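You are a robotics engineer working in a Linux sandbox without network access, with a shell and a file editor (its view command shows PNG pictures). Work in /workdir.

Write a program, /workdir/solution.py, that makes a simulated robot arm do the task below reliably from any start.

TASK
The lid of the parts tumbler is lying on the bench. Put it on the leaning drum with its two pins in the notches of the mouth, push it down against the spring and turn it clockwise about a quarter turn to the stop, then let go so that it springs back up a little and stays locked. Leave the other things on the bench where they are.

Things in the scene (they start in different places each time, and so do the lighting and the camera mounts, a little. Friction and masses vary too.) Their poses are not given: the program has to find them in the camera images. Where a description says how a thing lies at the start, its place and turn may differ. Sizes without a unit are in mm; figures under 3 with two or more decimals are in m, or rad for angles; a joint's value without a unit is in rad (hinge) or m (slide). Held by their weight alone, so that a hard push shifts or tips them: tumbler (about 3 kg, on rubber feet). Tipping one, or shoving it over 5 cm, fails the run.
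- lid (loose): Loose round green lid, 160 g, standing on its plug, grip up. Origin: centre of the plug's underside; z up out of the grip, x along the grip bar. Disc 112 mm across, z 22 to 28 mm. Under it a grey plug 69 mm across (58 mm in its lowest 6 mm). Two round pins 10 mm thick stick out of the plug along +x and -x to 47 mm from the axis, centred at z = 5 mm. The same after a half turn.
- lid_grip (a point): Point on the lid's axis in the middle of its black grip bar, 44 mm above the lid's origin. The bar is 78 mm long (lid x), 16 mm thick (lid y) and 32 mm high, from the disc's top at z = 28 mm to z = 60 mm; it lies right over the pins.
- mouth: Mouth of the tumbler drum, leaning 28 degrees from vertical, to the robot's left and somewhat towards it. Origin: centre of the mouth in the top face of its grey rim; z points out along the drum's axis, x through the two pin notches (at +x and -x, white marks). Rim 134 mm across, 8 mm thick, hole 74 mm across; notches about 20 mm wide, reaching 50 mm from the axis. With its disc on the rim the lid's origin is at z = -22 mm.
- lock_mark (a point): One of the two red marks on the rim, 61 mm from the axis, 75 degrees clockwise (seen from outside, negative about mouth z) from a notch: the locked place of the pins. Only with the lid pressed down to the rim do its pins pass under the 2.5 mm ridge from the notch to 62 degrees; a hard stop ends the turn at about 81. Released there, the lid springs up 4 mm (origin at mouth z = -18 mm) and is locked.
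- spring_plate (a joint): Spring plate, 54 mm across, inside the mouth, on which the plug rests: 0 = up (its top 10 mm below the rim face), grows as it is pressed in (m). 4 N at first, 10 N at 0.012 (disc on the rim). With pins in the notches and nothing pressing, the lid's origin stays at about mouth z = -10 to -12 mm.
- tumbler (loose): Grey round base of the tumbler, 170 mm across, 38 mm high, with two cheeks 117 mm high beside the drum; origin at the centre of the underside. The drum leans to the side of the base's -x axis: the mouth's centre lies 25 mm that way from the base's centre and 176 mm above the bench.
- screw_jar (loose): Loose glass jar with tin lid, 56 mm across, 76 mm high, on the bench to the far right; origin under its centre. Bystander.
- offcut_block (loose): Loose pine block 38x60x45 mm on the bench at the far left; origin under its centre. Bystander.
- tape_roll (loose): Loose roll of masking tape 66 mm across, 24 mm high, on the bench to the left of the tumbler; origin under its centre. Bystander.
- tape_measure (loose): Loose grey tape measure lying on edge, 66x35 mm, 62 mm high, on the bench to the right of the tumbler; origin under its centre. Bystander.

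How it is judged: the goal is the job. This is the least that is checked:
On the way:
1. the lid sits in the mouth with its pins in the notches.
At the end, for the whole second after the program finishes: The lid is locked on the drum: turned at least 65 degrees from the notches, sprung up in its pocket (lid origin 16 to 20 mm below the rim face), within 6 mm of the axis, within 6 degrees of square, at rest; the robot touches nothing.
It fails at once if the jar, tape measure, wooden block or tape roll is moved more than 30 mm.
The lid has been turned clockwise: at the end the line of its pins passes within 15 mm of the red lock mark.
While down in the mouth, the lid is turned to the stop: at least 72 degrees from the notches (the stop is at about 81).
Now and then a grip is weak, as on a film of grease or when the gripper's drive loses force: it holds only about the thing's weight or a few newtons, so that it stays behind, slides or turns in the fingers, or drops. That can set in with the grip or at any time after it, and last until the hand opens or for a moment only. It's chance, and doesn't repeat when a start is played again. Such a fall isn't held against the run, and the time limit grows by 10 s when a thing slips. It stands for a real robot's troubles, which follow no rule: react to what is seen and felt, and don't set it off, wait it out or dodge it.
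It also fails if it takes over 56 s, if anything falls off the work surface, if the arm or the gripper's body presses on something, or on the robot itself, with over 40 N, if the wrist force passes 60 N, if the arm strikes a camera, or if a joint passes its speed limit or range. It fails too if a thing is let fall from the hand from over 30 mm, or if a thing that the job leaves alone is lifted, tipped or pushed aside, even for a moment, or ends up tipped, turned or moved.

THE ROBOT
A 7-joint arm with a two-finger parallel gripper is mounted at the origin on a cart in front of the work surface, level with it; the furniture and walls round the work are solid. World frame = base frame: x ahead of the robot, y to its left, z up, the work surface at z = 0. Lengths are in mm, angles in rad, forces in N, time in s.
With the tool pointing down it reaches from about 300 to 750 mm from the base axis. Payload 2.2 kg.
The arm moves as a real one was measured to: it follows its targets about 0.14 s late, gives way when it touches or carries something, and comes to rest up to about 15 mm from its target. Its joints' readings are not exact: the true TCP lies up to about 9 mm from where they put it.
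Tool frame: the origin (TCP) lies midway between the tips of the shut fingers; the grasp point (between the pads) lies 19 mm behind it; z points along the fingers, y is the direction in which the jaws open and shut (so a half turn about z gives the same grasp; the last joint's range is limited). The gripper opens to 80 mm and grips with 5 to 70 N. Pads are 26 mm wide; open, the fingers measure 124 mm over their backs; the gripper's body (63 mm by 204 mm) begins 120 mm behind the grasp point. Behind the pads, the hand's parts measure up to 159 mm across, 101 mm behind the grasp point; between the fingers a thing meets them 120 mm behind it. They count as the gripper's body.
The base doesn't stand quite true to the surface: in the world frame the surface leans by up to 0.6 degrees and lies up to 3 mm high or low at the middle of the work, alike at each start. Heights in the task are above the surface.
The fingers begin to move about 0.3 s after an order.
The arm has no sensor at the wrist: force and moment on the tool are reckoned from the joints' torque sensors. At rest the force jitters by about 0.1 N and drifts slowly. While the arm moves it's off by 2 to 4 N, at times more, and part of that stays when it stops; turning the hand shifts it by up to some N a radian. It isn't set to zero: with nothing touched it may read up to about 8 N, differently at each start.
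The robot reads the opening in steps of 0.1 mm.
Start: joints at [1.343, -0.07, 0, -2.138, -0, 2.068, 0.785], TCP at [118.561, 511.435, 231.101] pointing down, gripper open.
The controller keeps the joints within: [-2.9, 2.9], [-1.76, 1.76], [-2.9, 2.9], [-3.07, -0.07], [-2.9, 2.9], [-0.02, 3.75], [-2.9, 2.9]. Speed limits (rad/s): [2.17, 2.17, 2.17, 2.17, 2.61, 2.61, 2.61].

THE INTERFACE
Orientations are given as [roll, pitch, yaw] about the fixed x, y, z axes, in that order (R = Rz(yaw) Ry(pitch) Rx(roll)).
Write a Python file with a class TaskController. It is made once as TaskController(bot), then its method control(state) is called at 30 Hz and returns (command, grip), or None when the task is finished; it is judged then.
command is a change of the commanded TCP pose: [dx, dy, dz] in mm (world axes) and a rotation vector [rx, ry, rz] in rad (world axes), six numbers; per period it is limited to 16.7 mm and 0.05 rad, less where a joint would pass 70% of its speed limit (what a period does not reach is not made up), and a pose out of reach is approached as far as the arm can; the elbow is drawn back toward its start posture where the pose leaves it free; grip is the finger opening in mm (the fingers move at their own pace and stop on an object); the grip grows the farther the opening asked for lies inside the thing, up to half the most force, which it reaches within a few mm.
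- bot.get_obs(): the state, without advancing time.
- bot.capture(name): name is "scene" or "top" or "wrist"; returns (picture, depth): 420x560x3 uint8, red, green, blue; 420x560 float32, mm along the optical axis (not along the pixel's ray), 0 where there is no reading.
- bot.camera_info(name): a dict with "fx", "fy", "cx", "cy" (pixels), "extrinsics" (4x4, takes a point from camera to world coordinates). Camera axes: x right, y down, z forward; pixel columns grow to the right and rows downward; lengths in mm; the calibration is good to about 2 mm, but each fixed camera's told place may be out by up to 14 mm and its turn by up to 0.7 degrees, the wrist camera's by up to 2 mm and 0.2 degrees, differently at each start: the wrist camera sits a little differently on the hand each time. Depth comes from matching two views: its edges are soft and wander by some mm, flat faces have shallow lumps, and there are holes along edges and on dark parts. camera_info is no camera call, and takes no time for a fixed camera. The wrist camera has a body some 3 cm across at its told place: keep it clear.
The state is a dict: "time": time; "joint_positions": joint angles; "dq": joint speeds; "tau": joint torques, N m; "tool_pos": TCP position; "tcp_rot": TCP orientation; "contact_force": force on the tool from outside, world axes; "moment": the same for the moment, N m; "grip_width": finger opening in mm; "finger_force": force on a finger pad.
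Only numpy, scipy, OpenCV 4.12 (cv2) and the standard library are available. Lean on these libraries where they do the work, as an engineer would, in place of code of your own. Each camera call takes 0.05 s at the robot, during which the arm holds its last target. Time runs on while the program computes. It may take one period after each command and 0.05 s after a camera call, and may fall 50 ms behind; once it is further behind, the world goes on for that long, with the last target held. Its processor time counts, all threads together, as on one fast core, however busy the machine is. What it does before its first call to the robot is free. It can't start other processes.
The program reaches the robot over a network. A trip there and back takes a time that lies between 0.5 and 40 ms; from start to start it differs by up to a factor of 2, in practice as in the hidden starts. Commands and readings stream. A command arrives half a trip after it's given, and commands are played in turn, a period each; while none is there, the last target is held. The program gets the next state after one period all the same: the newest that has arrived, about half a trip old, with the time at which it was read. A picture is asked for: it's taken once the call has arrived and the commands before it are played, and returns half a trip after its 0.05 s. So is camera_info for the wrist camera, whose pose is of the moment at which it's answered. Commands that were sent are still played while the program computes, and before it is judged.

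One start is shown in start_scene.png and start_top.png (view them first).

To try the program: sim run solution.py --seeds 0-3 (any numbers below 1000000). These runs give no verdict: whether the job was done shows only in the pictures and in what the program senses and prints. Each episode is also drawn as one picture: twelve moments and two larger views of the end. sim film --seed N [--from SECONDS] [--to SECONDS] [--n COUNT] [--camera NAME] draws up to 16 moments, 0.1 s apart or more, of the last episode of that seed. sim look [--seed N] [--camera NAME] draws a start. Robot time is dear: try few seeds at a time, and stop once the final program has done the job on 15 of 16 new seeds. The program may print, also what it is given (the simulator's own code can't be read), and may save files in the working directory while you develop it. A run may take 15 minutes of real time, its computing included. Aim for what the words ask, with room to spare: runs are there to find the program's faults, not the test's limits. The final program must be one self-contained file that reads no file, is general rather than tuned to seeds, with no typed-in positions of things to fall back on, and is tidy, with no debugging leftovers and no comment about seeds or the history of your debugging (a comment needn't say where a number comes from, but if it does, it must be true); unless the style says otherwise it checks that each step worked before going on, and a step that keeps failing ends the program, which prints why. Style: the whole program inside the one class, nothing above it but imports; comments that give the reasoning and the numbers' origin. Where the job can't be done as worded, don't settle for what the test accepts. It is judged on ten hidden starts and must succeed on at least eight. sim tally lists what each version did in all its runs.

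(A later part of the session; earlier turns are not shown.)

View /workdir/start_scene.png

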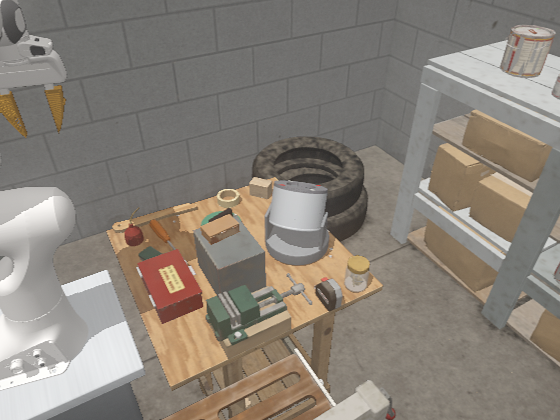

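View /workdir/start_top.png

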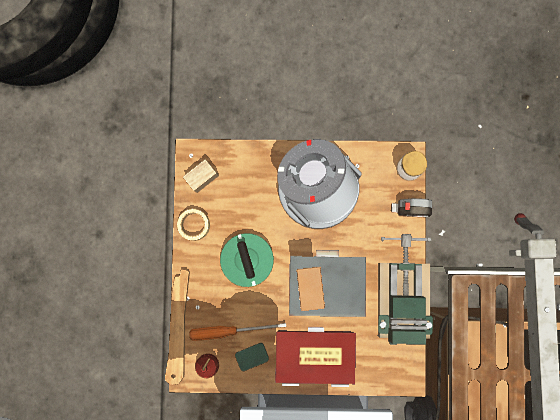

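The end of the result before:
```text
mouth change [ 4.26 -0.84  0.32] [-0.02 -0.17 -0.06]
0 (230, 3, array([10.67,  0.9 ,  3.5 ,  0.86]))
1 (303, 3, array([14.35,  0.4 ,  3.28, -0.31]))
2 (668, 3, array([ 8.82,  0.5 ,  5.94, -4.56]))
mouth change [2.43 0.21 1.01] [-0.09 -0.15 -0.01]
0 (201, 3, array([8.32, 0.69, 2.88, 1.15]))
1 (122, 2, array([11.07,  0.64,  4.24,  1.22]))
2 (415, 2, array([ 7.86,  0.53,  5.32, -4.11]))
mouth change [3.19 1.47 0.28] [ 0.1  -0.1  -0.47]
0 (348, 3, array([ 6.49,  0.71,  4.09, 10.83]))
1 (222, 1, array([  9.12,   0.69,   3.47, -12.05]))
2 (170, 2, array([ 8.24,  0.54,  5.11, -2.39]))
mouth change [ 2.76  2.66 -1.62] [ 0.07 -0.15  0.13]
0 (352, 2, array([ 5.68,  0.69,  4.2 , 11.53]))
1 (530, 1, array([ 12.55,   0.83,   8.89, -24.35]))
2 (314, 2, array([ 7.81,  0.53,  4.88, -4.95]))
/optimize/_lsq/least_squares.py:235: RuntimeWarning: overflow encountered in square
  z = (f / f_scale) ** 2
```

```bash
cd /workdir; cat > tune.py <<'E'
import numpy as np,itertools
def step(x,v,u,p):
    w,z,f=p
    for _ in range(4):
        h=1/120;v=v+h*(w*w*(u-x)-2*z*w*v); v=np.sign(v)*max(abs(v)-h*w*w*f,0);x+=h*v
    return x,v
def sim(p,D,dist,T,u0,KP,KI,KD,LAG):
    n=int(T*30);s=np.clip(np.arange(n+50)/n,0,1);r=dist*s**3*(10-15*s+6*s*s)
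    x=v=0;U=[u0]*D;I=u0;e0=0;X=[]
    for k in range(len(r)):
        rd=r[max(k-LAG,0)];e=rd-x;sp=abs(r[k]-rd)/(LAG/30)
        I+=KI/30*np.clip(e,-6,6)/(1+(sp/80)**2)
        U.append(r[k]+I+KP*e+KD*30*(e-e0));e0=e
        x,v=step(x,v,U[-1-D],p);X.append(x)
    X=np.array(X);return max(X.max()-dist,0),np.abs(X[n+8:]-dist).mean(),np.abs(X[-10:]-dist).max()
res=[]
for g in itertools.product((0,.5,1,1.5),(3,5,7,10),(0,.06,.12,.18),(5,6)):
    o=np.array([sim(p,D,d,T,u0*p[2],*g) for p,D in (((8,.53,5),2),((8.5,.5,6),3),((11,.65,4),2),((6,.7,4),3),((14,.6,3),3),((13,.9,3),2)) for d,T in((19,.65),(36,1),(3,.3),(150,1)) for u0 in(-1,1)])
    res.append((o[:,0].mean()+2*o[:,1].mean(),g,o.mean(0).round(2),o.max(0).round(2)))
res.sort(key=lambda r:r[0])
for r in res[:14]+[r for r in res if r[1]==(.5,5,0,5)]:print(r)
E
python3 tune.py
```

```text
(np.float64(2.975057102759457), (0.5, 3, 0.12, 6), array([0.88, 1.05, 0.62]), array([4.31, 3.12, 2.72]))
(np.float64(3.1584593047589866), (0.5, 3, 0.06, 6), array([1.04, 1.06, 0.55]), array([7.63, 3.11, 2.28]))
(np.float64(3.1643334623908688), (1, 5, 0.06, 6), array([1.57, 0.8 , 0.38]), array([11.34,  2.35,  1.53]))
(np.float64(3.221503081469768), (1, 3, 0.06, 6), array([1.21, 1.01, 0.61]), array([10.61,  2.6 ,  2.21]))
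(np.float64(3.317888173999193), (0.5, 5, 0.12, 6), array([1.33, 0.99, 0.7 ]), array([6.2 , 3.17, 2.04]))
(np.float64(3.3972914984653424), (1.5, 5, 0.06, 6), array([1.88, 0.76, 0.4 ]), array([11.76,  2.01,  1.73]))
(np.float64(3.497276029006947), (1.5, 3, 0.06, 6), array([1.55, 0.97, 0.68]), array([11.3 ,  2.32,  1.99]))
(np.float64(3.6067125806955227), (0.5, 3, 0.12, 5), array([1.14, 1.23, 0.84]), array([6.52, 3.5 , 4.1 ]))
(np.float64(3.6356253239161953), (0.5, 5, 0.06, 6), array([1.56, 1.04, 0.7 ]), array([8.93, 3.77, 2.56]))
(np.float64(3.7230137637580736), (0.5, 3, 0.06, 5), array([1.31, 1.2 , 0.66]), array([7.76, 3.17, 2.81]))
(np.float64(3.7640490802612137), (1, 3, 0.06, 5), array([1.5 , 1.13, 0.72]), array([11.29,  2.59,  2.34]))
(np.float64(3.793180990843284), (1, 5, 0.06, 5), array([1.99, 0.9 , 0.44]), array([12.06,  2.31,  1.88]))
(np.float64(3.8769959849085254), (1, 7, 0.06, 6), array([2.  , 0.94, 0.69]), array([12.06,  3.24,  2.57]))
(np.float64(3.88757473856563), (0.5, 3, 0, 6), array([1.66, 1.11, 0.57]), array([12.96,  3.33,  2.69]))
(np.float64(6.603461764695691), (0.5, 5, 0, 5), array([3.39, 1.61, 1.07]), array([15.36,  4.85,  3.25]))
```

```bash
cd /workdir; python3 - <<'E'
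s=open('solution.py').read()
def rep(a,b):
    global s
    assert s.count(a)==1,a
    s=s.replace(a,b)
rep('''    # The arm follows about 0.14 s late and sticks up to 15 mm short of its target, so a PI
    # loop on the measured pose compares it with the reference of LAG periods ago.
    LAG = 5
    KP, KI = 0.5, 5.0
''','''    # The arm follows late and sticks up to 15 mm short of its target, so a PID loop compares
    # the measured pose with the reference of LAG periods ago. The gains (x, y, z, then
    # rotations) suit the arm's measured response: about 8 rad/s, damping ratio 0.55.
    LAG = 6
    KP = np.array([0.8, 0.8, 0.8, 0.5, 0.5, 0.5])
    KD = np.array([0.08, 0.08, 0.08, 0.0, 0.0, 0.0])
    KI = 4.5
''')
rep('''        self.error = np.zeros(6)
''','''        self.error = np.zeros(6)
        self.change = np.zeros(6)
''')
rep('''        command = self.twist(before, self.ref) + self.KP * change + self.KI * self.DT * pull
''','''        # Commands are increments, so each term of the loop is differenced once.
        command = (self.twist(before, self.ref) + self.KI * self.DT * pull + self.KP * change
                   + self.KD * (change - self.change) / self.DT)
        self.change = change
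''')
rep("WEAK_GRIP = 15.0 ","WEAK_GRIP = 25.0 ")
rep('''{self.state['grip_width']:.1f} mm")

    def wait''','''{self.state['grip_width']:.1f} mm")
        # A weak grip over the lid's first place is best mended there; farther on, the mouth is
        # the nearer place to put the lid.
        if self.hold is not None and self.state["finger_force"] < self.WEAK_GRIP:
            if self.over_spot():
                raise self.Setback(f"the grip has only {self.state['finger_force']:.0f} N")

    def wait''')
rep('''    def tick(self):''','''    def over_spot(self):
        return np.linalg.norm(self.held_lid()[:2, 3] - self.spot[:2, 3]) < 40

    def tick(self):''')
rep('''        if self.state["finger_force"] < self.WEAK_GRIP:
            raise self.Setback(f"the grip has only {self.state['finger_force']:.0f} N")
        self.measure_hold()''','''        if self.state["finger_force"] < self.WEAK_GRIP:
            raise self.Setback(f"the grip closed with only {self.state['finger_force']:.0f} N")
        self.measure_hold()''')
rep('''if self.measure_hold() or self.state["finger_force"] < self.WEAK_GRIP:''','''if self.measure_hold():''')
rep('''        start, loads = self.moment @ axis, deque(maxlen=20)
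        while True:
            reached = self.seat(self.held_lid()).turn
            loads.append((self.moment @ axis, self.state["grip_width"]))
            moment, prying = np.subtract(loads[-1], np.median(loads, axis=0))
            if reached > self.STOP_ANGLE - np.radians(4) and (moment > 0.3 or prying > 0.25):
                break
''','''        start, free_loads = self.moment @ axis, deque(maxlen=20)
        while True:
            reached = self.seat(self.held_lid()).turn
            load = np.array([self.moment @ axis, self.state["grip_width"]])
            if reached < self.STOP_ANGLE - np.radians(4) or not free_loads:
                free_loads.append(load)
            elif np.any(load - np.median(free_loads, axis=0) > (0.35, 0.3)):
                break
''')
a=s.index('    def set_down(self):');b=s.index('    def let_go(self):')
s=s[:a]+'''    def set_down(self):
        """Stands a lid that is still held where it stood at first, to take it afresh."""
        if self.over_spot():
            spot = self.aligned(self.spot, self.held_lid()[:3, 0])
        else:
            spot = self.within_wrist_range(self.spot)
            yield from self.move(self.ref @ self.pose((0, 0, -25)))
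            yield from self.travel(spot @ self.pose((0, 0, 50)) @ self.hold)
        # The lid may hang lower than when it was last seen, so the bench is met by feel.
        if self.held_lid()[2, 3] > spot[2, 3] + 40:
            yield from self.move(spot @ self.pose((0, 0, 30)) @ self.hold)
        self.tare()
        for _ in self.move(spot @ self.hold, speed=35):
            yield
            if self.force[2] > 8 or not self.holding():
                return
        yield from self.wait(0.2)

'''+s[b:]
rep('''                if self.spot is None:
''','''                if self.spot is None:
''')
open('solution.py','w').write(s)
d=open('devtail.py').read()
d=d.replace("        s.acc=s.acc+r[0]\n","""        s.acc=s.acc+r[0]
        if FAULT and s.hold is not None and s.ft is None:
            L=s.held_lid();q=s.seat(L);q.h=L[2,3];q.deg=np.degrees(q.turn)
            if eval(FAULT[0]): s.ft=st['time'];s.say('INJECT %s'%(FAULT,))
        if s.ft is not None and not s.fdone:
            if st['time']>s.ft+FAULT[2] or r[1]>30: s.fdone=1
            else: r=(r[0],FAULT[1])
""").replace("s.saved=0","s.saved=0;s.ft=None;s.fdone=0")
open('devtail.py','w').write(d)
E
cat > go.sh <<'E'
(cat solution.py; echo "FAULT=${2:-None}"; cat devtail.py) > dev.py; sim run dev.py --seeds $1 | grep -v 'drawn'
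E
sh go.sh 33 ; sh go.sh 18; sh go.sh 4-5
```

```text
seed 33: ran (24.12 s, 0.12 s of it while the program computed)
  peaks (forces smoothed over 0.04 s; joint_speed as a share of its limit): {'wrist_N': 18.04, 'joint_speed': 0.55}
  printed:
    [  9.2 s]   hold [ 0.1 -1.3 32.2] n [0.  0.2] w 13.9 ff 35.0
    [  9.9 s]   hold [ 0.2 -1.3 32.3] n [-0.1  0.2] w 13.9 ff 35.0
    [ 12.8 s]   hold [ 0.3 -1.4 32.4] n [-0.2  0.2] w 13.9 ff 35.0
    [ 14.2 s]   hold [ 0.3 -1.4 32.4] n [-0.1  0.1] w 13.9 ff 35.0
    [ 15.5 s]   hold [ 0.2 -1.2 32.3] n [0.  0.2] w 13.9 ff 35.0
    [ 20.4 s] the hand has turned 81.2 degrees
    [ 22.7 s] lid at -18.1 mm, 1.8 mm off the axis, tilted 0.2 and turned 79.5 degrees
    [ 22.7 s] done: the lid is locked
    data/r_1799215191079330.pkl
1 run
seed 18: ran (25.46 s, 0.06 s of it while the program computed)
  peaks (forces smoothed over 0.04 s; joint_speed as a share of its limit): {'wrist_N': 18.24, 'joint_speed': 0.52}
  printed:
    [ 10.5 s]   hold [ 1.6 -0.8 31.9] n [-0.2  0. ] w 13.9 ff 35.0
    [ 11.1 s]   hold [ 1.6 -0.8 31.9] n [-0.1  0.1] w 13.9 ff 35.0
    [ 14.6 s]   hold [ 1.7 -0.8 31.9] n [-0.2  0. ] w 13.9 ff 35.0
    [ 15.6 s]   hold [ 1.7 -0.8 32. ] n [-0.2 -0. ] w 13.9 ff 35.0
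    [ 16.9 s]   hold [ 1.8 -0.8 31.9] n [-0.3  0.1] w 13.9 ff 35.0
    [ 21.7 s] the hand has turned 81.2 degrees
    [ 24.0 s] lid at -18.0 mm, 1.4 mm off the axis, tilted 0.1 and turned 79.3 degrees
    [ 24.0 s] done: the lid is locked
    data/r_1799215237744712.pkl
1 run
seed 4: ran (28.82 s, 0.06 s of it while the program computed)
  peaks (forces smoothed over 0.04 s; joint_speed as a share of its limit): {'wrist_N': 17.88, 'joint_speed': 0.73}
  printed:
    [  8.9 s] the hand does not get to the bar
    [ 13.4 s]   hold [ 1.1 -1.6 31.7] n [-0.   0.1] w 13.9 ff 35.0
    [ 14.1 s]   hold [ 1.1 -1.1 31.8] n [-0.   0.1] w 13.9 ff 35.0
    [ 16.1 s]   hold [ 1.1 -0.7 31.8] n [-0.  0.] w 13.9 ff 35.0
    [ 18.0 s]   hold [ 1.2 -1.1 31.8] n [-0.1  0. ] w 13.9 ff 35.0
    [ 19.9 s]   hold [ 1.2 -1.1 31.7] n [-0.1 -0.5] w 14.1 ff 35.0
    [ 24.6 s] the hand has turned 82.1 degrees
    [ 27.4 s] lid at -18.0 mm, 2.2 mm off the axis, tilted 0.1 and turned 79.9 degrees
    [ 27.4 s] done: the lid is locked
    data/r_1799215284800171.pkl
seed 5: ran (29.02 s, 0.07 s of it while the program computed)
  peaks (forces smoothed over 0.04 s; joint_speed as a share of its limit): {'wrist_N': 29.86, 'joint_speed': 0.74}
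  printed:
    [  8.8 s] the hand does not get to the bar
    [ 13.5 s]   hold [ 0.1 -0.8 31.5] n [-0.1  0.1] w 13.9 ff 35.0
    [ 14.2 s]   hold [ 0.1 -0.8 31.5] n [-0.   0.2] w 13.9 ff 35.0
    [ 16.4 s]   hold [ 0.3 -0.7 31.6] n [-0.1  0.1] w 13.9 ff 35.0
    [ 18.3 s]   hold [ 0.4 -0.7 31.6] n [-0.1  0.1] w 13.9 ff 35.0
    [ 20.3 s]   hold [ 0.5 -0.1 31.5] n [-0.2 -0.5] w 14.1 ff 35.0
    [ 25.1 s] the hand has turned 82.2 degrees
    [ 27.6 s] lid at -18.0 mm, 1.5 mm off the axis, tilted 0.1 and turned 81.0 degrees
    [ 27.6 s] done: the lid is locked
    data/r_1799215284772863.pkl
2 run
```

```bash
cd /workdir; python3 v6.py data/r_1799215284800171.pkl 0; cp a.png c.png;  python3 v6.py data/r_1799215284772863.pkl 0; python3 -c "
import pickle,numpy as np
np.set_printoptions(precision=2,suppress=True,linewidth=170)
log,c=pickle.load(open('data/r_1799215284772863.pkl','rb'))
for l in log[180:275:5]:print('%.1f'%l['st']['time'],l['st']['joint_positions'],l['tool'][:3,3],l['ref'][:3,3],l['F'],l['st']['finger_force'])"
```

View /workdir/a.png

View /workdir/c.png

```text
6.2 [ 0.45  0.08 -0.18 -2.31 -0.1   2.33 -0.41] [487.96 116.72 101.28] [435.27 141.58  99.52] [ 1.83 -0.63 -0.08] 0.0
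6.3 [ 0.44  0.07 -0.17 -2.32 -0.09  2.34 -0.41] [485.71 117.87 101.51] [435.27 141.58  99.52] [ 0.74 -0.9  -0.31] 0.0
6.5 [ 0.44  0.06 -0.16 -2.34 -0.09  2.36 -0.4 ] [483.33 118.94 101.31] [435.27 141.58  99.52] [1.33 0.88 0.  ] 0.0
6.7 [ 0.43  0.05 -0.15 -2.36 -0.09  2.37 -0.4 ] [480.12 120.18 101.29] [436.6  143.12  94.42] [ 2.   -1.81  0.41] 0.0
6.9 [ 0.42  0.05 -0.14 -2.36 -0.07  2.38 -0.4 ] [478.65 122.5   99.38] [441.81 149.1   73.6 ] [ 1.57 -1.64  0.23] 0.0
7.1 [ 0.41  0.07 -0.13 -2.37 -0.05  2.41 -0.4 ] [477.44 127.19  88.55] [443.4  150.85  62.08] [-0.51 -0.93  1.04] 0.0
7.2 [ 0.41  0.12 -0.12 -2.36 -0.04  2.44 -0.4 ] [476.79 130.19  66.19] [443.48 150.8   52.22] [ 0.23 -1.62 -0.21] 0.0
7.4 [ 0.4   0.14 -0.12 -2.36 -0.04  2.45 -0.4 ] [478.06 131.01  61.1 ] [443.55 150.76  41.77] [-2.3  -2.31  7.2 ] 2.9619015048729125
7.6 [ 0.39  0.14 -0.11 -2.37 -0.03  2.47 -0.4 ] [479.5  131.59  59.73] [443.6  150.72  34.77] [-4.36 -2.79 20.87] 12.494539472518227
7.7 [ 0.39  0.14 -0.1  -2.37 -0.03  2.5  -0.4 ] [483.18 133.29  57.32] [443.62 150.71  32.76] [-1.69 -3.18 16.08] 0.0
7.9 [ 0.38  0.18 -0.09 -2.41 -0.02  2.56 -0.4 ] [473.44 134.21  33.29] [443.62 150.71  32.74] [ 1.22 -1.44  0.86] 0.011145541325277009
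8.1 [ 0.38  0.18 -0.09 -2.4  -0.01  2.57 -0.4 ] [474.19 136.18  32.87] [443.62 150.71  32.74] [ 1.   -0.45  0.42] 0.0
8.2 [ 0.37  0.18 -0.08 -2.41  0.    2.58 -0.4 ] [473.36 137.74  30.95] [443.62 150.71  32.74] [ 0.09 -0.46  0.88] 0.0
8.4 [ 0.37  0.17 -0.08 -2.42  0.    2.6  -0.4 ] [472.38 138.72  31.33] [443.62 150.71  32.74] [ 1.78 -1.51  0.48] 0.27068145282100886
8.6 [ 0.36  0.17 -0.07 -2.44  0.01  2.61 -0.41] [469.52 139.85  31.36] [443.62 150.71  32.74] [ 2.2  -0.51  0.39] 0.356321876461152
8.7 [ 0.36  0.16 -0.07 -2.45  0.01  2.61 -0.41] [467.28 140.81  31.77] [443.62 150.71  32.74] [ 2.02 -1.34  0.55] 0.2135244635064737
8.9 [ 0.36  0.16 -0.06 -2.45  0.01  2.61 -0.41] [465.05 141.85  31.6 ] [446.28 149.61  33.09] [ 1.08 -2.26  0.86] 0.3060915581227164
9.1 [ 0.36  0.15 -0.06 -2.46  0.01  2.61 -0.41] [464.31 141.94  32.19] [462.44 142.92  35.18] [ 0.81 -1.38  0.14] 0.013548229060234007
9.2 [ 0.35  0.15 -0.06 -2.45  0.01  2.61 -0.43] [470.12 136.99  34.78] [465.94 141.47  35.64] [ 0.3  -0.69  0.61] 0.0
```

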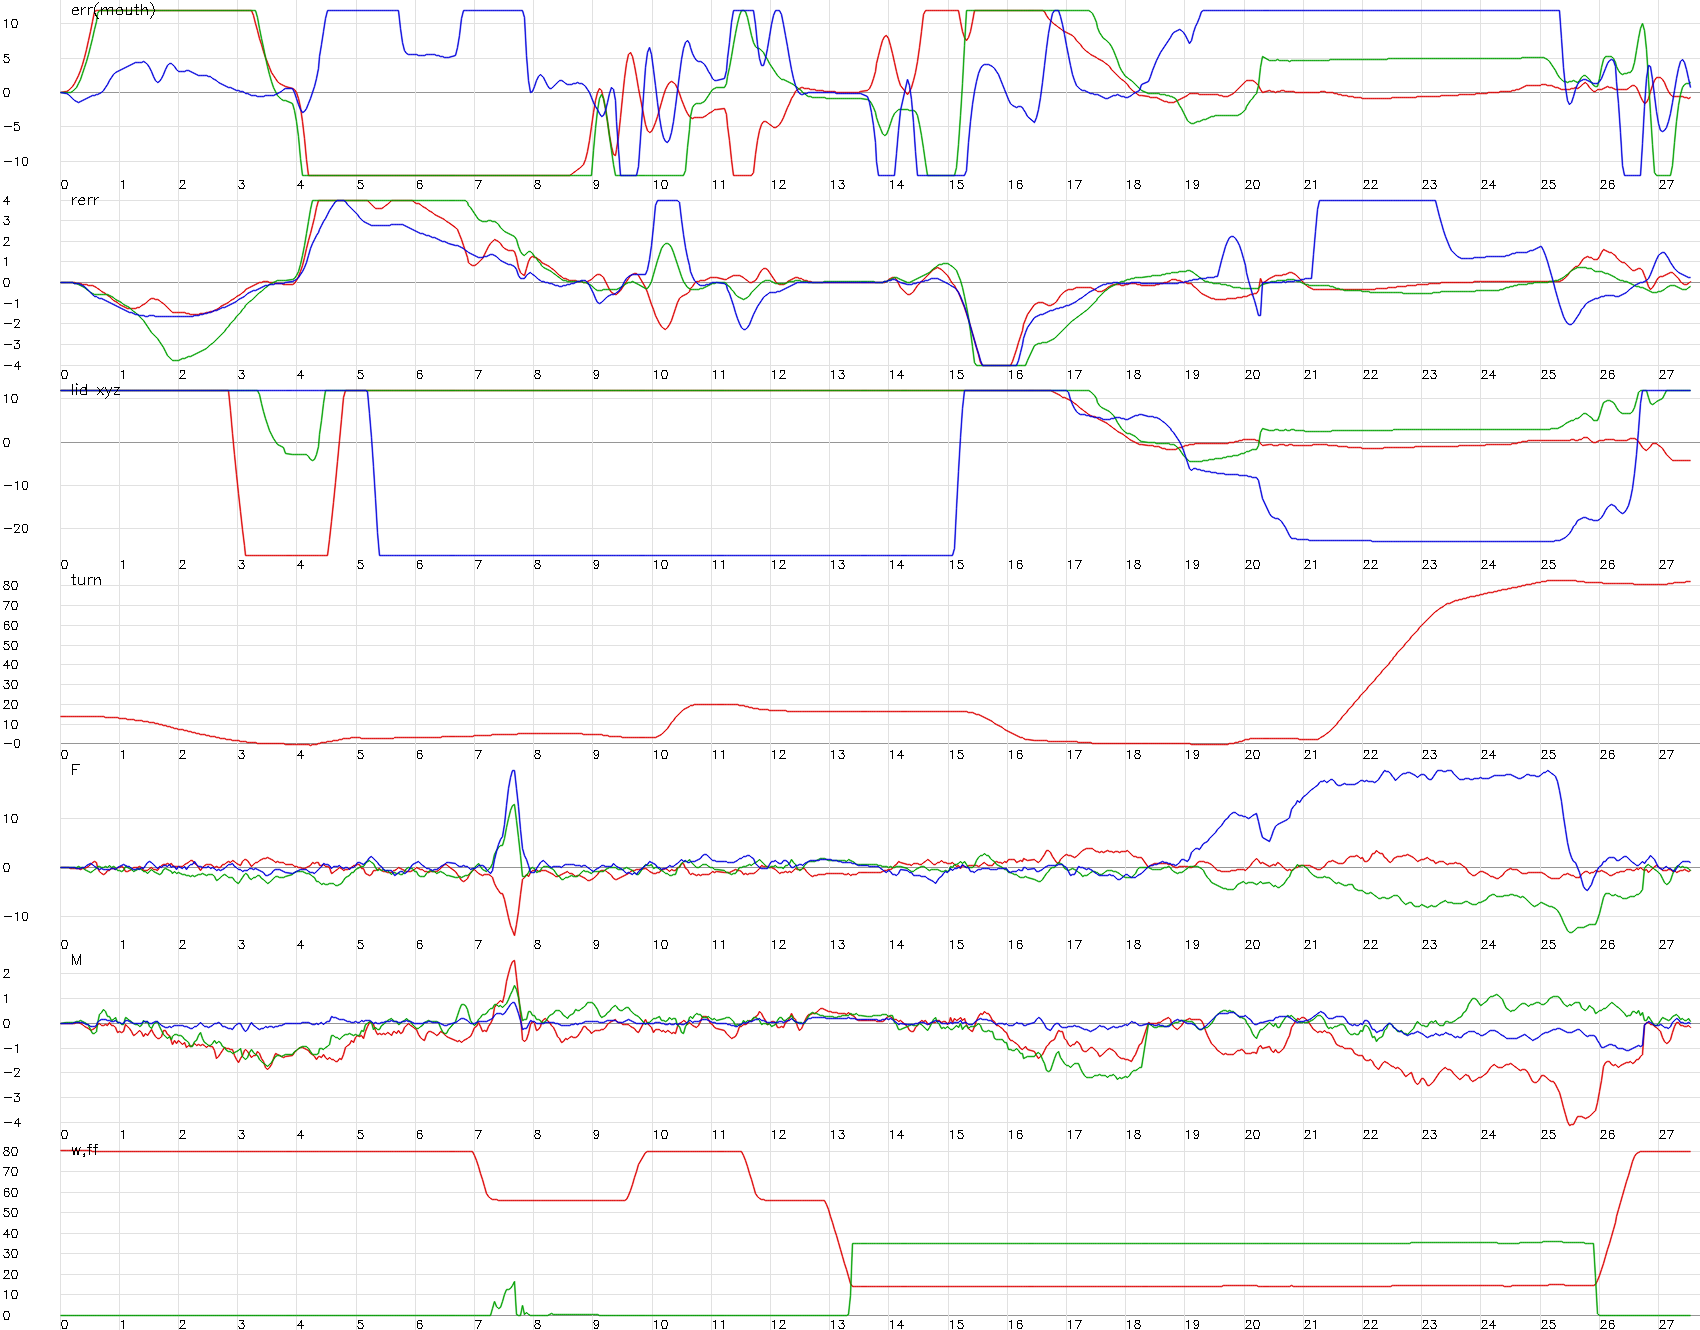

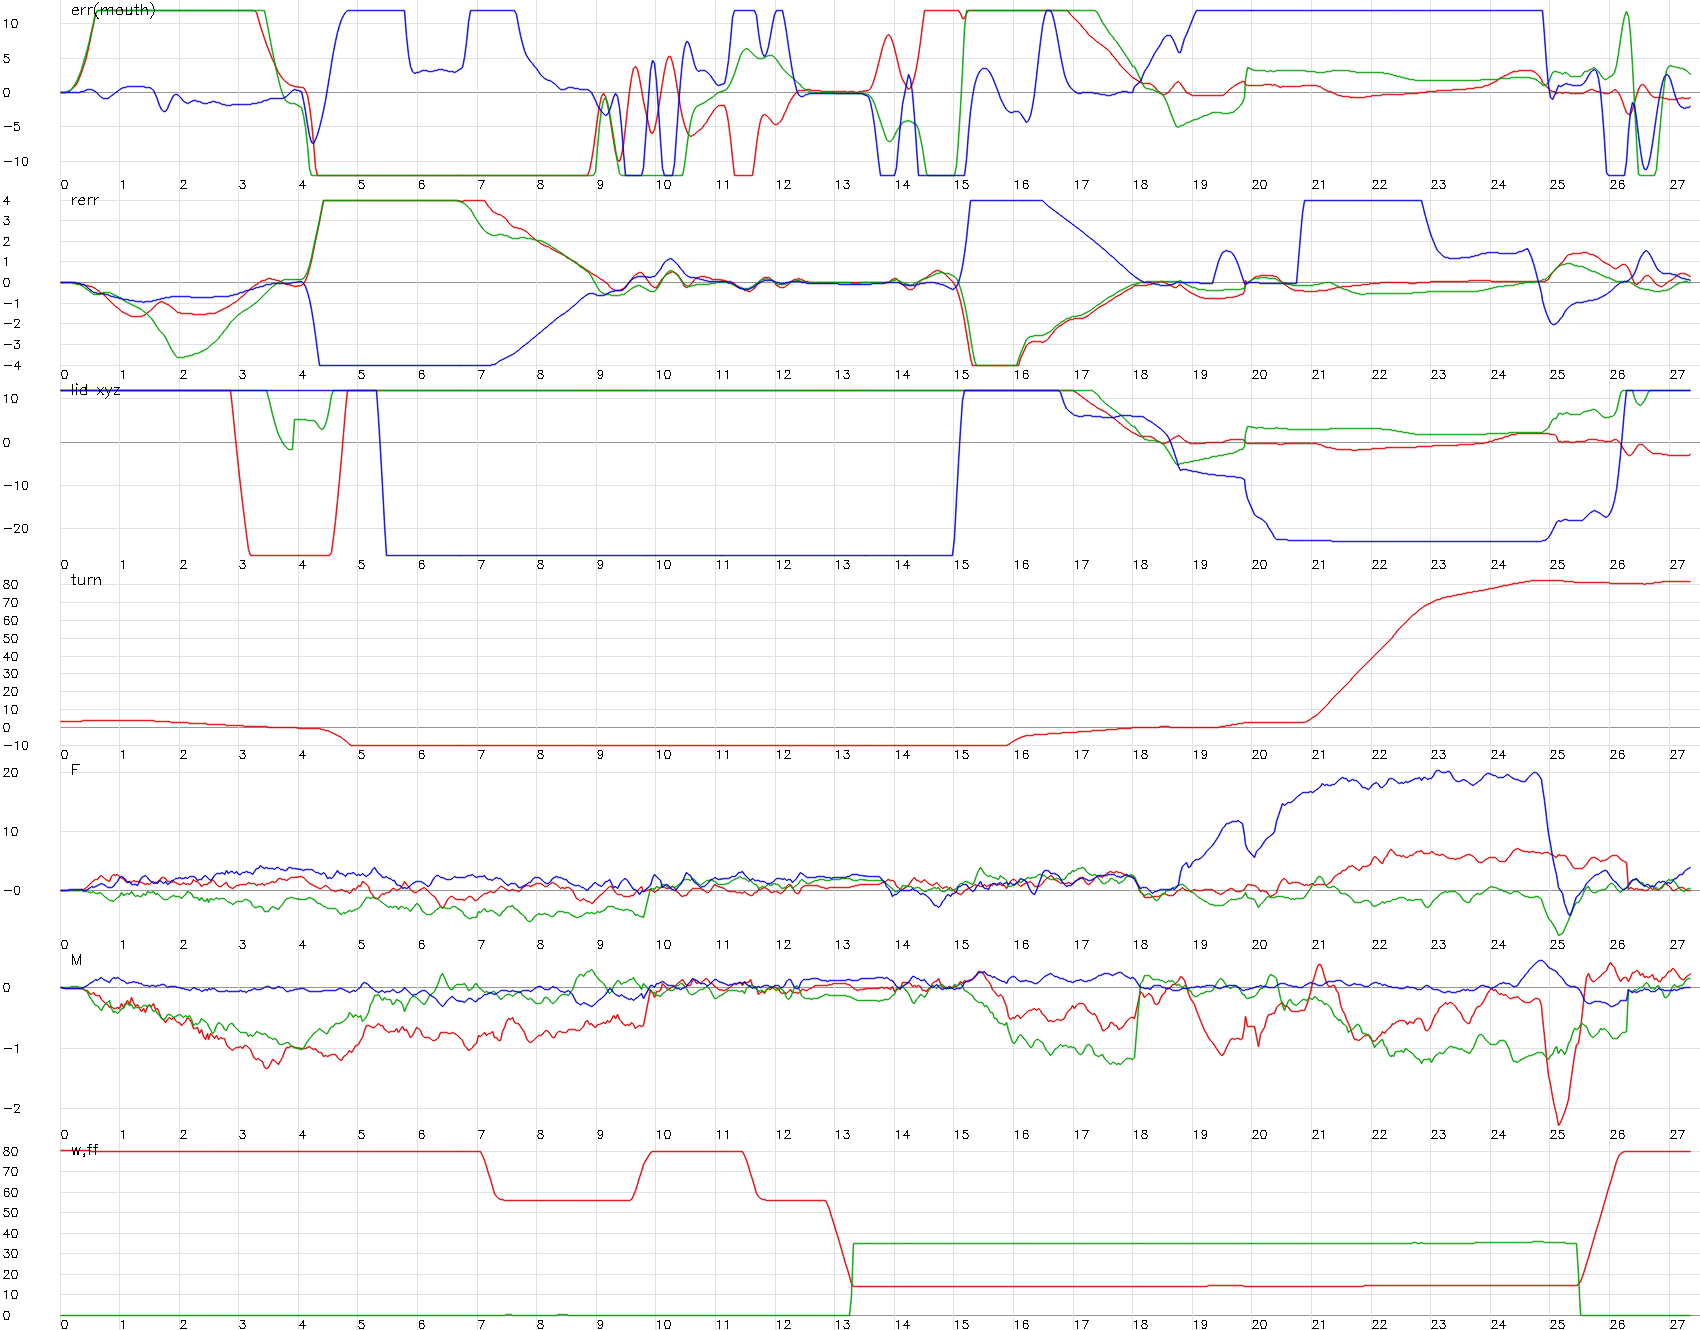

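```bash
cd /workdir; python3 - <<'E'
s=open('solution.py').read()
def rep(a,b):
    global s
    assert s.count(a)==1,a
    s=s.replace(a,b)
rep('''    def __init__(self, bot):
''','''    # The arm's links as (a, d, alpha) in Craig's convention: those of a Franka Panda, which
    # reproduce the TCP poses that this arm reports. They serve only to foresee joint speeds.
    LINKS = ((0, 333, 0), (0, 0, -90), (0, 316, 90), (82.5, 0, 90), (-82.5, 384, -90),
             (0, 0, 90), (88, 0, 90))
    JOINT_SPEEDS = np.array([2.17, 2.17, 2.17, 2.17, 2.61, 2.61, 2.61])

    def __init__(self, bot):
''')
rep('''    def held_lid(self):''','''    def joint_load(self, step):
        """The share of its speed limit that the busiest joint needs for one period's step."""
        link, columns = np.eye(4), []
        for (a, d, alpha), angle in zip(self.LINKS, self.state["joint_positions"]):
            link = (link @ self.pose((a, 0, 0), Rotation.from_euler("x", alpha, degrees=True))
                    @ self.turned(-angle, (0, 0, d)))
            axis = link[:3, 2]
            columns.append(np.r_[np.cross(axis, self.tool[:3, 3] - link[:3, 3]), axis])
        speeds = np.linalg.lstsq(np.transpose(columns), step / self.DT, rcond=None)[0]
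        return np.max(np.abs(speeds) / self.JOINT_SPEEDS)

    def held_lid(self):''')
a=s.index('''        start = self.ref
        for t in np.arange''');b=s.index('    def settle(')
s=s[:a]+'''        start = self.ref

        def pose_at(t):
            pose = start
            for twist, begin, time in legs:
                s = np.clip((t - begin) / time, 0, 1)
                pose = self.moved(pose, s ** 3 * (10 - 15 * s + 6 * s * s) * twist)
            return pose

        # The robot drops whatever would take a joint past 70% of its speed limit, as happens
        # with the elbow nearly straight over the drum, so the clock is slowed well before that.
        t = 0.0
        while t < end:
            load = self.joint_load(self.twist(self.ref, pose_at(t + self.DT)))
            t += self.DT * np.clip(0.4 / (load + 1e-6), 0.25, 1)
            self.ref = pose_at(t)
            yield from self.tick()

'''+s[b:]
a=s.index('    def settle(');b=s.index('    def raised(')
s=s[:a]+'''    def settle(self, tolerance, patience):
        """Waits until the TCP stays this near (mm) to the reference; 1 mm goes with 0.6 degrees.

        Friction may hold it a little farther off, which will do once patience has run out.
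        """
        good, start = 0, self.now
        while good < 4 and self.now < start + 4:
            yield from self.tick()
            error = self.twist(self.tool, self.ref)
            miss = max(np.linalg.norm(error[:3]), 100 * np.linalg.norm(error[3:]))
            good = good + 1 if miss < tolerance + 4 * (self.now > start + patience) else 0
        if good < 4 and self.guarded:
            raise self.Setback(f"the hand stays {miss:.0f} mm from its goal")

'''+s[b:]
rep('''        if np.linalg.norm(self.twist(self.tool, self.ref)[:3]) > 10:
            raise self.Setback("the hand does not get to the bar")
''','')
rep('self.limited(pull[:3], 6.0)','self.limited(pull[:3], 8.0)')
a=s.index('    def insert(self):');b=s.index('        # The stop shows as')
s=s[:a]+'''    def lower(self):
        """Tries to lower the lid from over the mouth until pins and plug are in."""
        axis, z = self.mouth[:3, 2], self.HOVER_Z
        self.measure_hold()
        for _ in range(3):
            yield from self.move(self.mouth @ self.pose((0, 0, z)) @ self.hold, speed=60)
            yield from self.settle(3.0, 0.7)
            if not self.measure_hold():
                break
        self.tare()
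        # One steady descent: the joints' friction then acts one way throughout, and the servo
        # has made up for it when the plug, with 2.5 mm of play, reaches the hole.
        self.soft = np.outer(axis, axis)
        caught, start = 0.0, self.now
        while caught < 3 and self.now < start + 7:
            seat = self.seat(self.held_lid())
            if seat.z < -13:
                # The fingers could have got this deep by sliding down the bar, so look.
                self.measure_hold()
                if self.seat(self.held_lid()).z < -11:
                    return True
            elif seat.z > -9 and self.force @ axis > 8:
                if not caught and self.measure_hold() and self.seat(self.held_lid()).z > -9:
                    return False
                caught += self.DT
            # Caught on the rim, the lid is led round a widening spiral until it drops in.
            offset = min(2.5 * caught, 6) * np.array([np.cos(6 * caught), np.sin(6 * caught)])
            z = yield from self.push(z, 12, 0.05 * np.sin(4 * caught), offset, speed=18)
        return False

    def insert(self):
        for retry in range(3):
            if retry:
                self.say("the lid did not go in; lifting it off again")
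                yield from self.unload()
                yield from self.move(self.ref @ self.pose((0, 0, -self.HOVER_Z)))
            if retry == 2:
                yield from self.survey_mouth()
            if (yield from self.lower()):
                return
        raise self.Setback("the lid does not go into the mouth")

    def lock(self):
        """Presses the lid down to the rim and turns it to the stop."""
        axis = self.mouth[:3, 2]
        self.soft = np.outer(axis, axis)
        z = self.seat(self.ref @ np.linalg.inv(self.hold)).z
        turn = self.seat(self.held_lid()).turn
        for _ in range(round(3 / self.DT)):
            z = yield from self.push(z, self.PRESS_FORCE, turn)
            if (self.force @ axis > self.PRESS_FORCE - 3
                    and self.seat(self.held_lid()).z < self.PRESSED_Z + 3):
                break
        else:
            raise self.Setback("the lid does not go down to the rim")
        # In the turn the hole guides the lid, and the servo must not fight it.
        self.soft = np.eye(3)
'''+s[b:]
rep('self.PRESS_FORCE, turn, offset)','self.PRESS_FORCE, turn)')
rep('def push(self, z, force, turn, offset, speed=35.0)','def push(self, z, force, turn, offset=(0, 0), speed=35.0)')
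rep('''self.mouth @ self.pose((0, 0, 25)) @ self.hold)

    def lower''','''self.mouth @ self.pose((0, 0, self.HOVER_Z)) @ self.hold)

    def lower''')
rep('''    PRESS_FORCE =''','''    HOVER_Z = 22.0             # the lid's origin over the rim before it is lowered
    PRESS_FORCE =''')
rep('''        # Bringing the reference back to the hand unloads the arm; the lid then springs up
        # 4 mm, and a turn back of 1.5 degrees relaxes the pads.
        yield from self.move(self.tool @ self.turned(np.radians(1.5), (0, 0, -4)))
        self.soft = np.zeros((3, 3))
''','''        yield from self.unload()
''')
rep('''    def set_down(self):''','''    def unload(self):
        """Brings the reference back to the hand, which takes the arm's push off what it touches.

        3 mm more let a locked lid spring up, and a turn back of 1.5 degrees relaxes the pads.
        """
        yield from self.move(self.tool @ self.turned(np.radians(1.5), (0, 0, -3)), speed=40)
        self.soft = np.zeros((3, 3))

    def set_down(self):''')
open('solution.py','w').write(s)
E
python3 - <<'E'
import pickle,numpy as np
from scipy.spatial.transform import Rotation
from solution import TaskController as T
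t=T(None);log,c=pickle.load(open('/workdir/data/r_1799215284772863.pkl','rb'))
for l in log[::150]:
    link=np.eye(4)
    for (a,d,al),q in zip(t.LINKS,l['st']['joint_positions']): link=link@t.pose((a,0,0),Rotation.from_euler('x',al,degrees=True))@t.turned(-q,(0,0,d))
    print((np.linalg.inv(link)@l['tool'])[:3].round(2).ravel())
E
sh go.sh 4-7 | grep -v '  hold'
```

```text
[  0.71   0.71  -0.    -0.    -0.71   0.71  -0.    -0.     0.     0.
   1.   312.3 ]
[  0.71   0.71   0.     0.    -0.71   0.71  -0.    -0.    -0.     0.
   1.   312.3 ]
[  0.71   0.71   0.     0.    -0.71   0.71  -0.    -0.    -0.     0.
   1.   312.3 ]
[  0.71   0.71   0.     0.    -0.71   0.71  -0.    -0.    -0.     0.
   1.   312.3 ]
[  0.71   0.71   0.     0.    -0.71   0.71  -0.    -0.    -0.     0.
   1.   312.3 ]
[  0.71   0.71  -0.    -0.    -0.71   0.71  -0.     0.     0.     0.
   1.   312.3 ]
seed 4: ran (25.67 s, 0.07 s of it while the program computed)
  peaks (forces smoothed over 0.04 s; joint_speed as a share of its limit): {'wrist_N': 18.3, 'joint_speed': 0.65}
  printed:
    [ 21.3 s] the hand has turned 81.5 degrees
    [ 24.2 s] lid at -18.1 mm, 1.1 mm off the axis, tilted 0.1 and turned 79.8 degrees
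    [ 24.2 s] done: the lid is locked
    data/r_1799215411738906.pkl
seed 5: ran (25.59 s, 0.07 s of it while the program computed)
  peaks (forces smoothed over 0.04 s; joint_speed as a share of its limit): {'wrist_N': 16.87, 'joint_speed': 0.58}
  printed:
    [ 21.2 s] the hand has turned 81.7 degrees
    [ 24.1 s] lid at -18.0 mm, 1.5 mm off the axis, tilted 0.0 and turned 80.9 degrees
    [ 24.1 s] done: the lid is locked
    data/r_1799215411598501.pkl
seed 6: ran (25.28 s, 0.14 s of it while the program computed)
  peaks (forces smoothed over 0.04 s; joint_speed as a share of its limit): {'wrist_N': 16.55, 'joint_speed': 0.51}
  printed:
    [ 21.1 s] the hand has turned 81.4 degrees
    [ 23.8 s] lid at -18.1 mm, 0.6 mm off the axis, tilted 0.1 and turned 79.4 degrees
    [ 23.8 s] done: the lid is locked
    data/r_1799215411885252.pkl
seed 7: ran (25.53 s, 0.16 s of it while the program computed)
  peaks (forces smoothed over 0.04 s; joint_speed as a share of its limit): {'wrist_N': 19.15, 'joint_speed': 0.54}
  printed:
    [ 21.2 s] the hand has turned 81.9 degrees
    [ 24.1 s] lid at -18.0 mm, 0.5 mm off the axis, tilted 0.1 and turned 79.9 degrees
    [ 24.1 s] done: the lid is locked
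    data/r_1799215411740572.pkl
4 run
```

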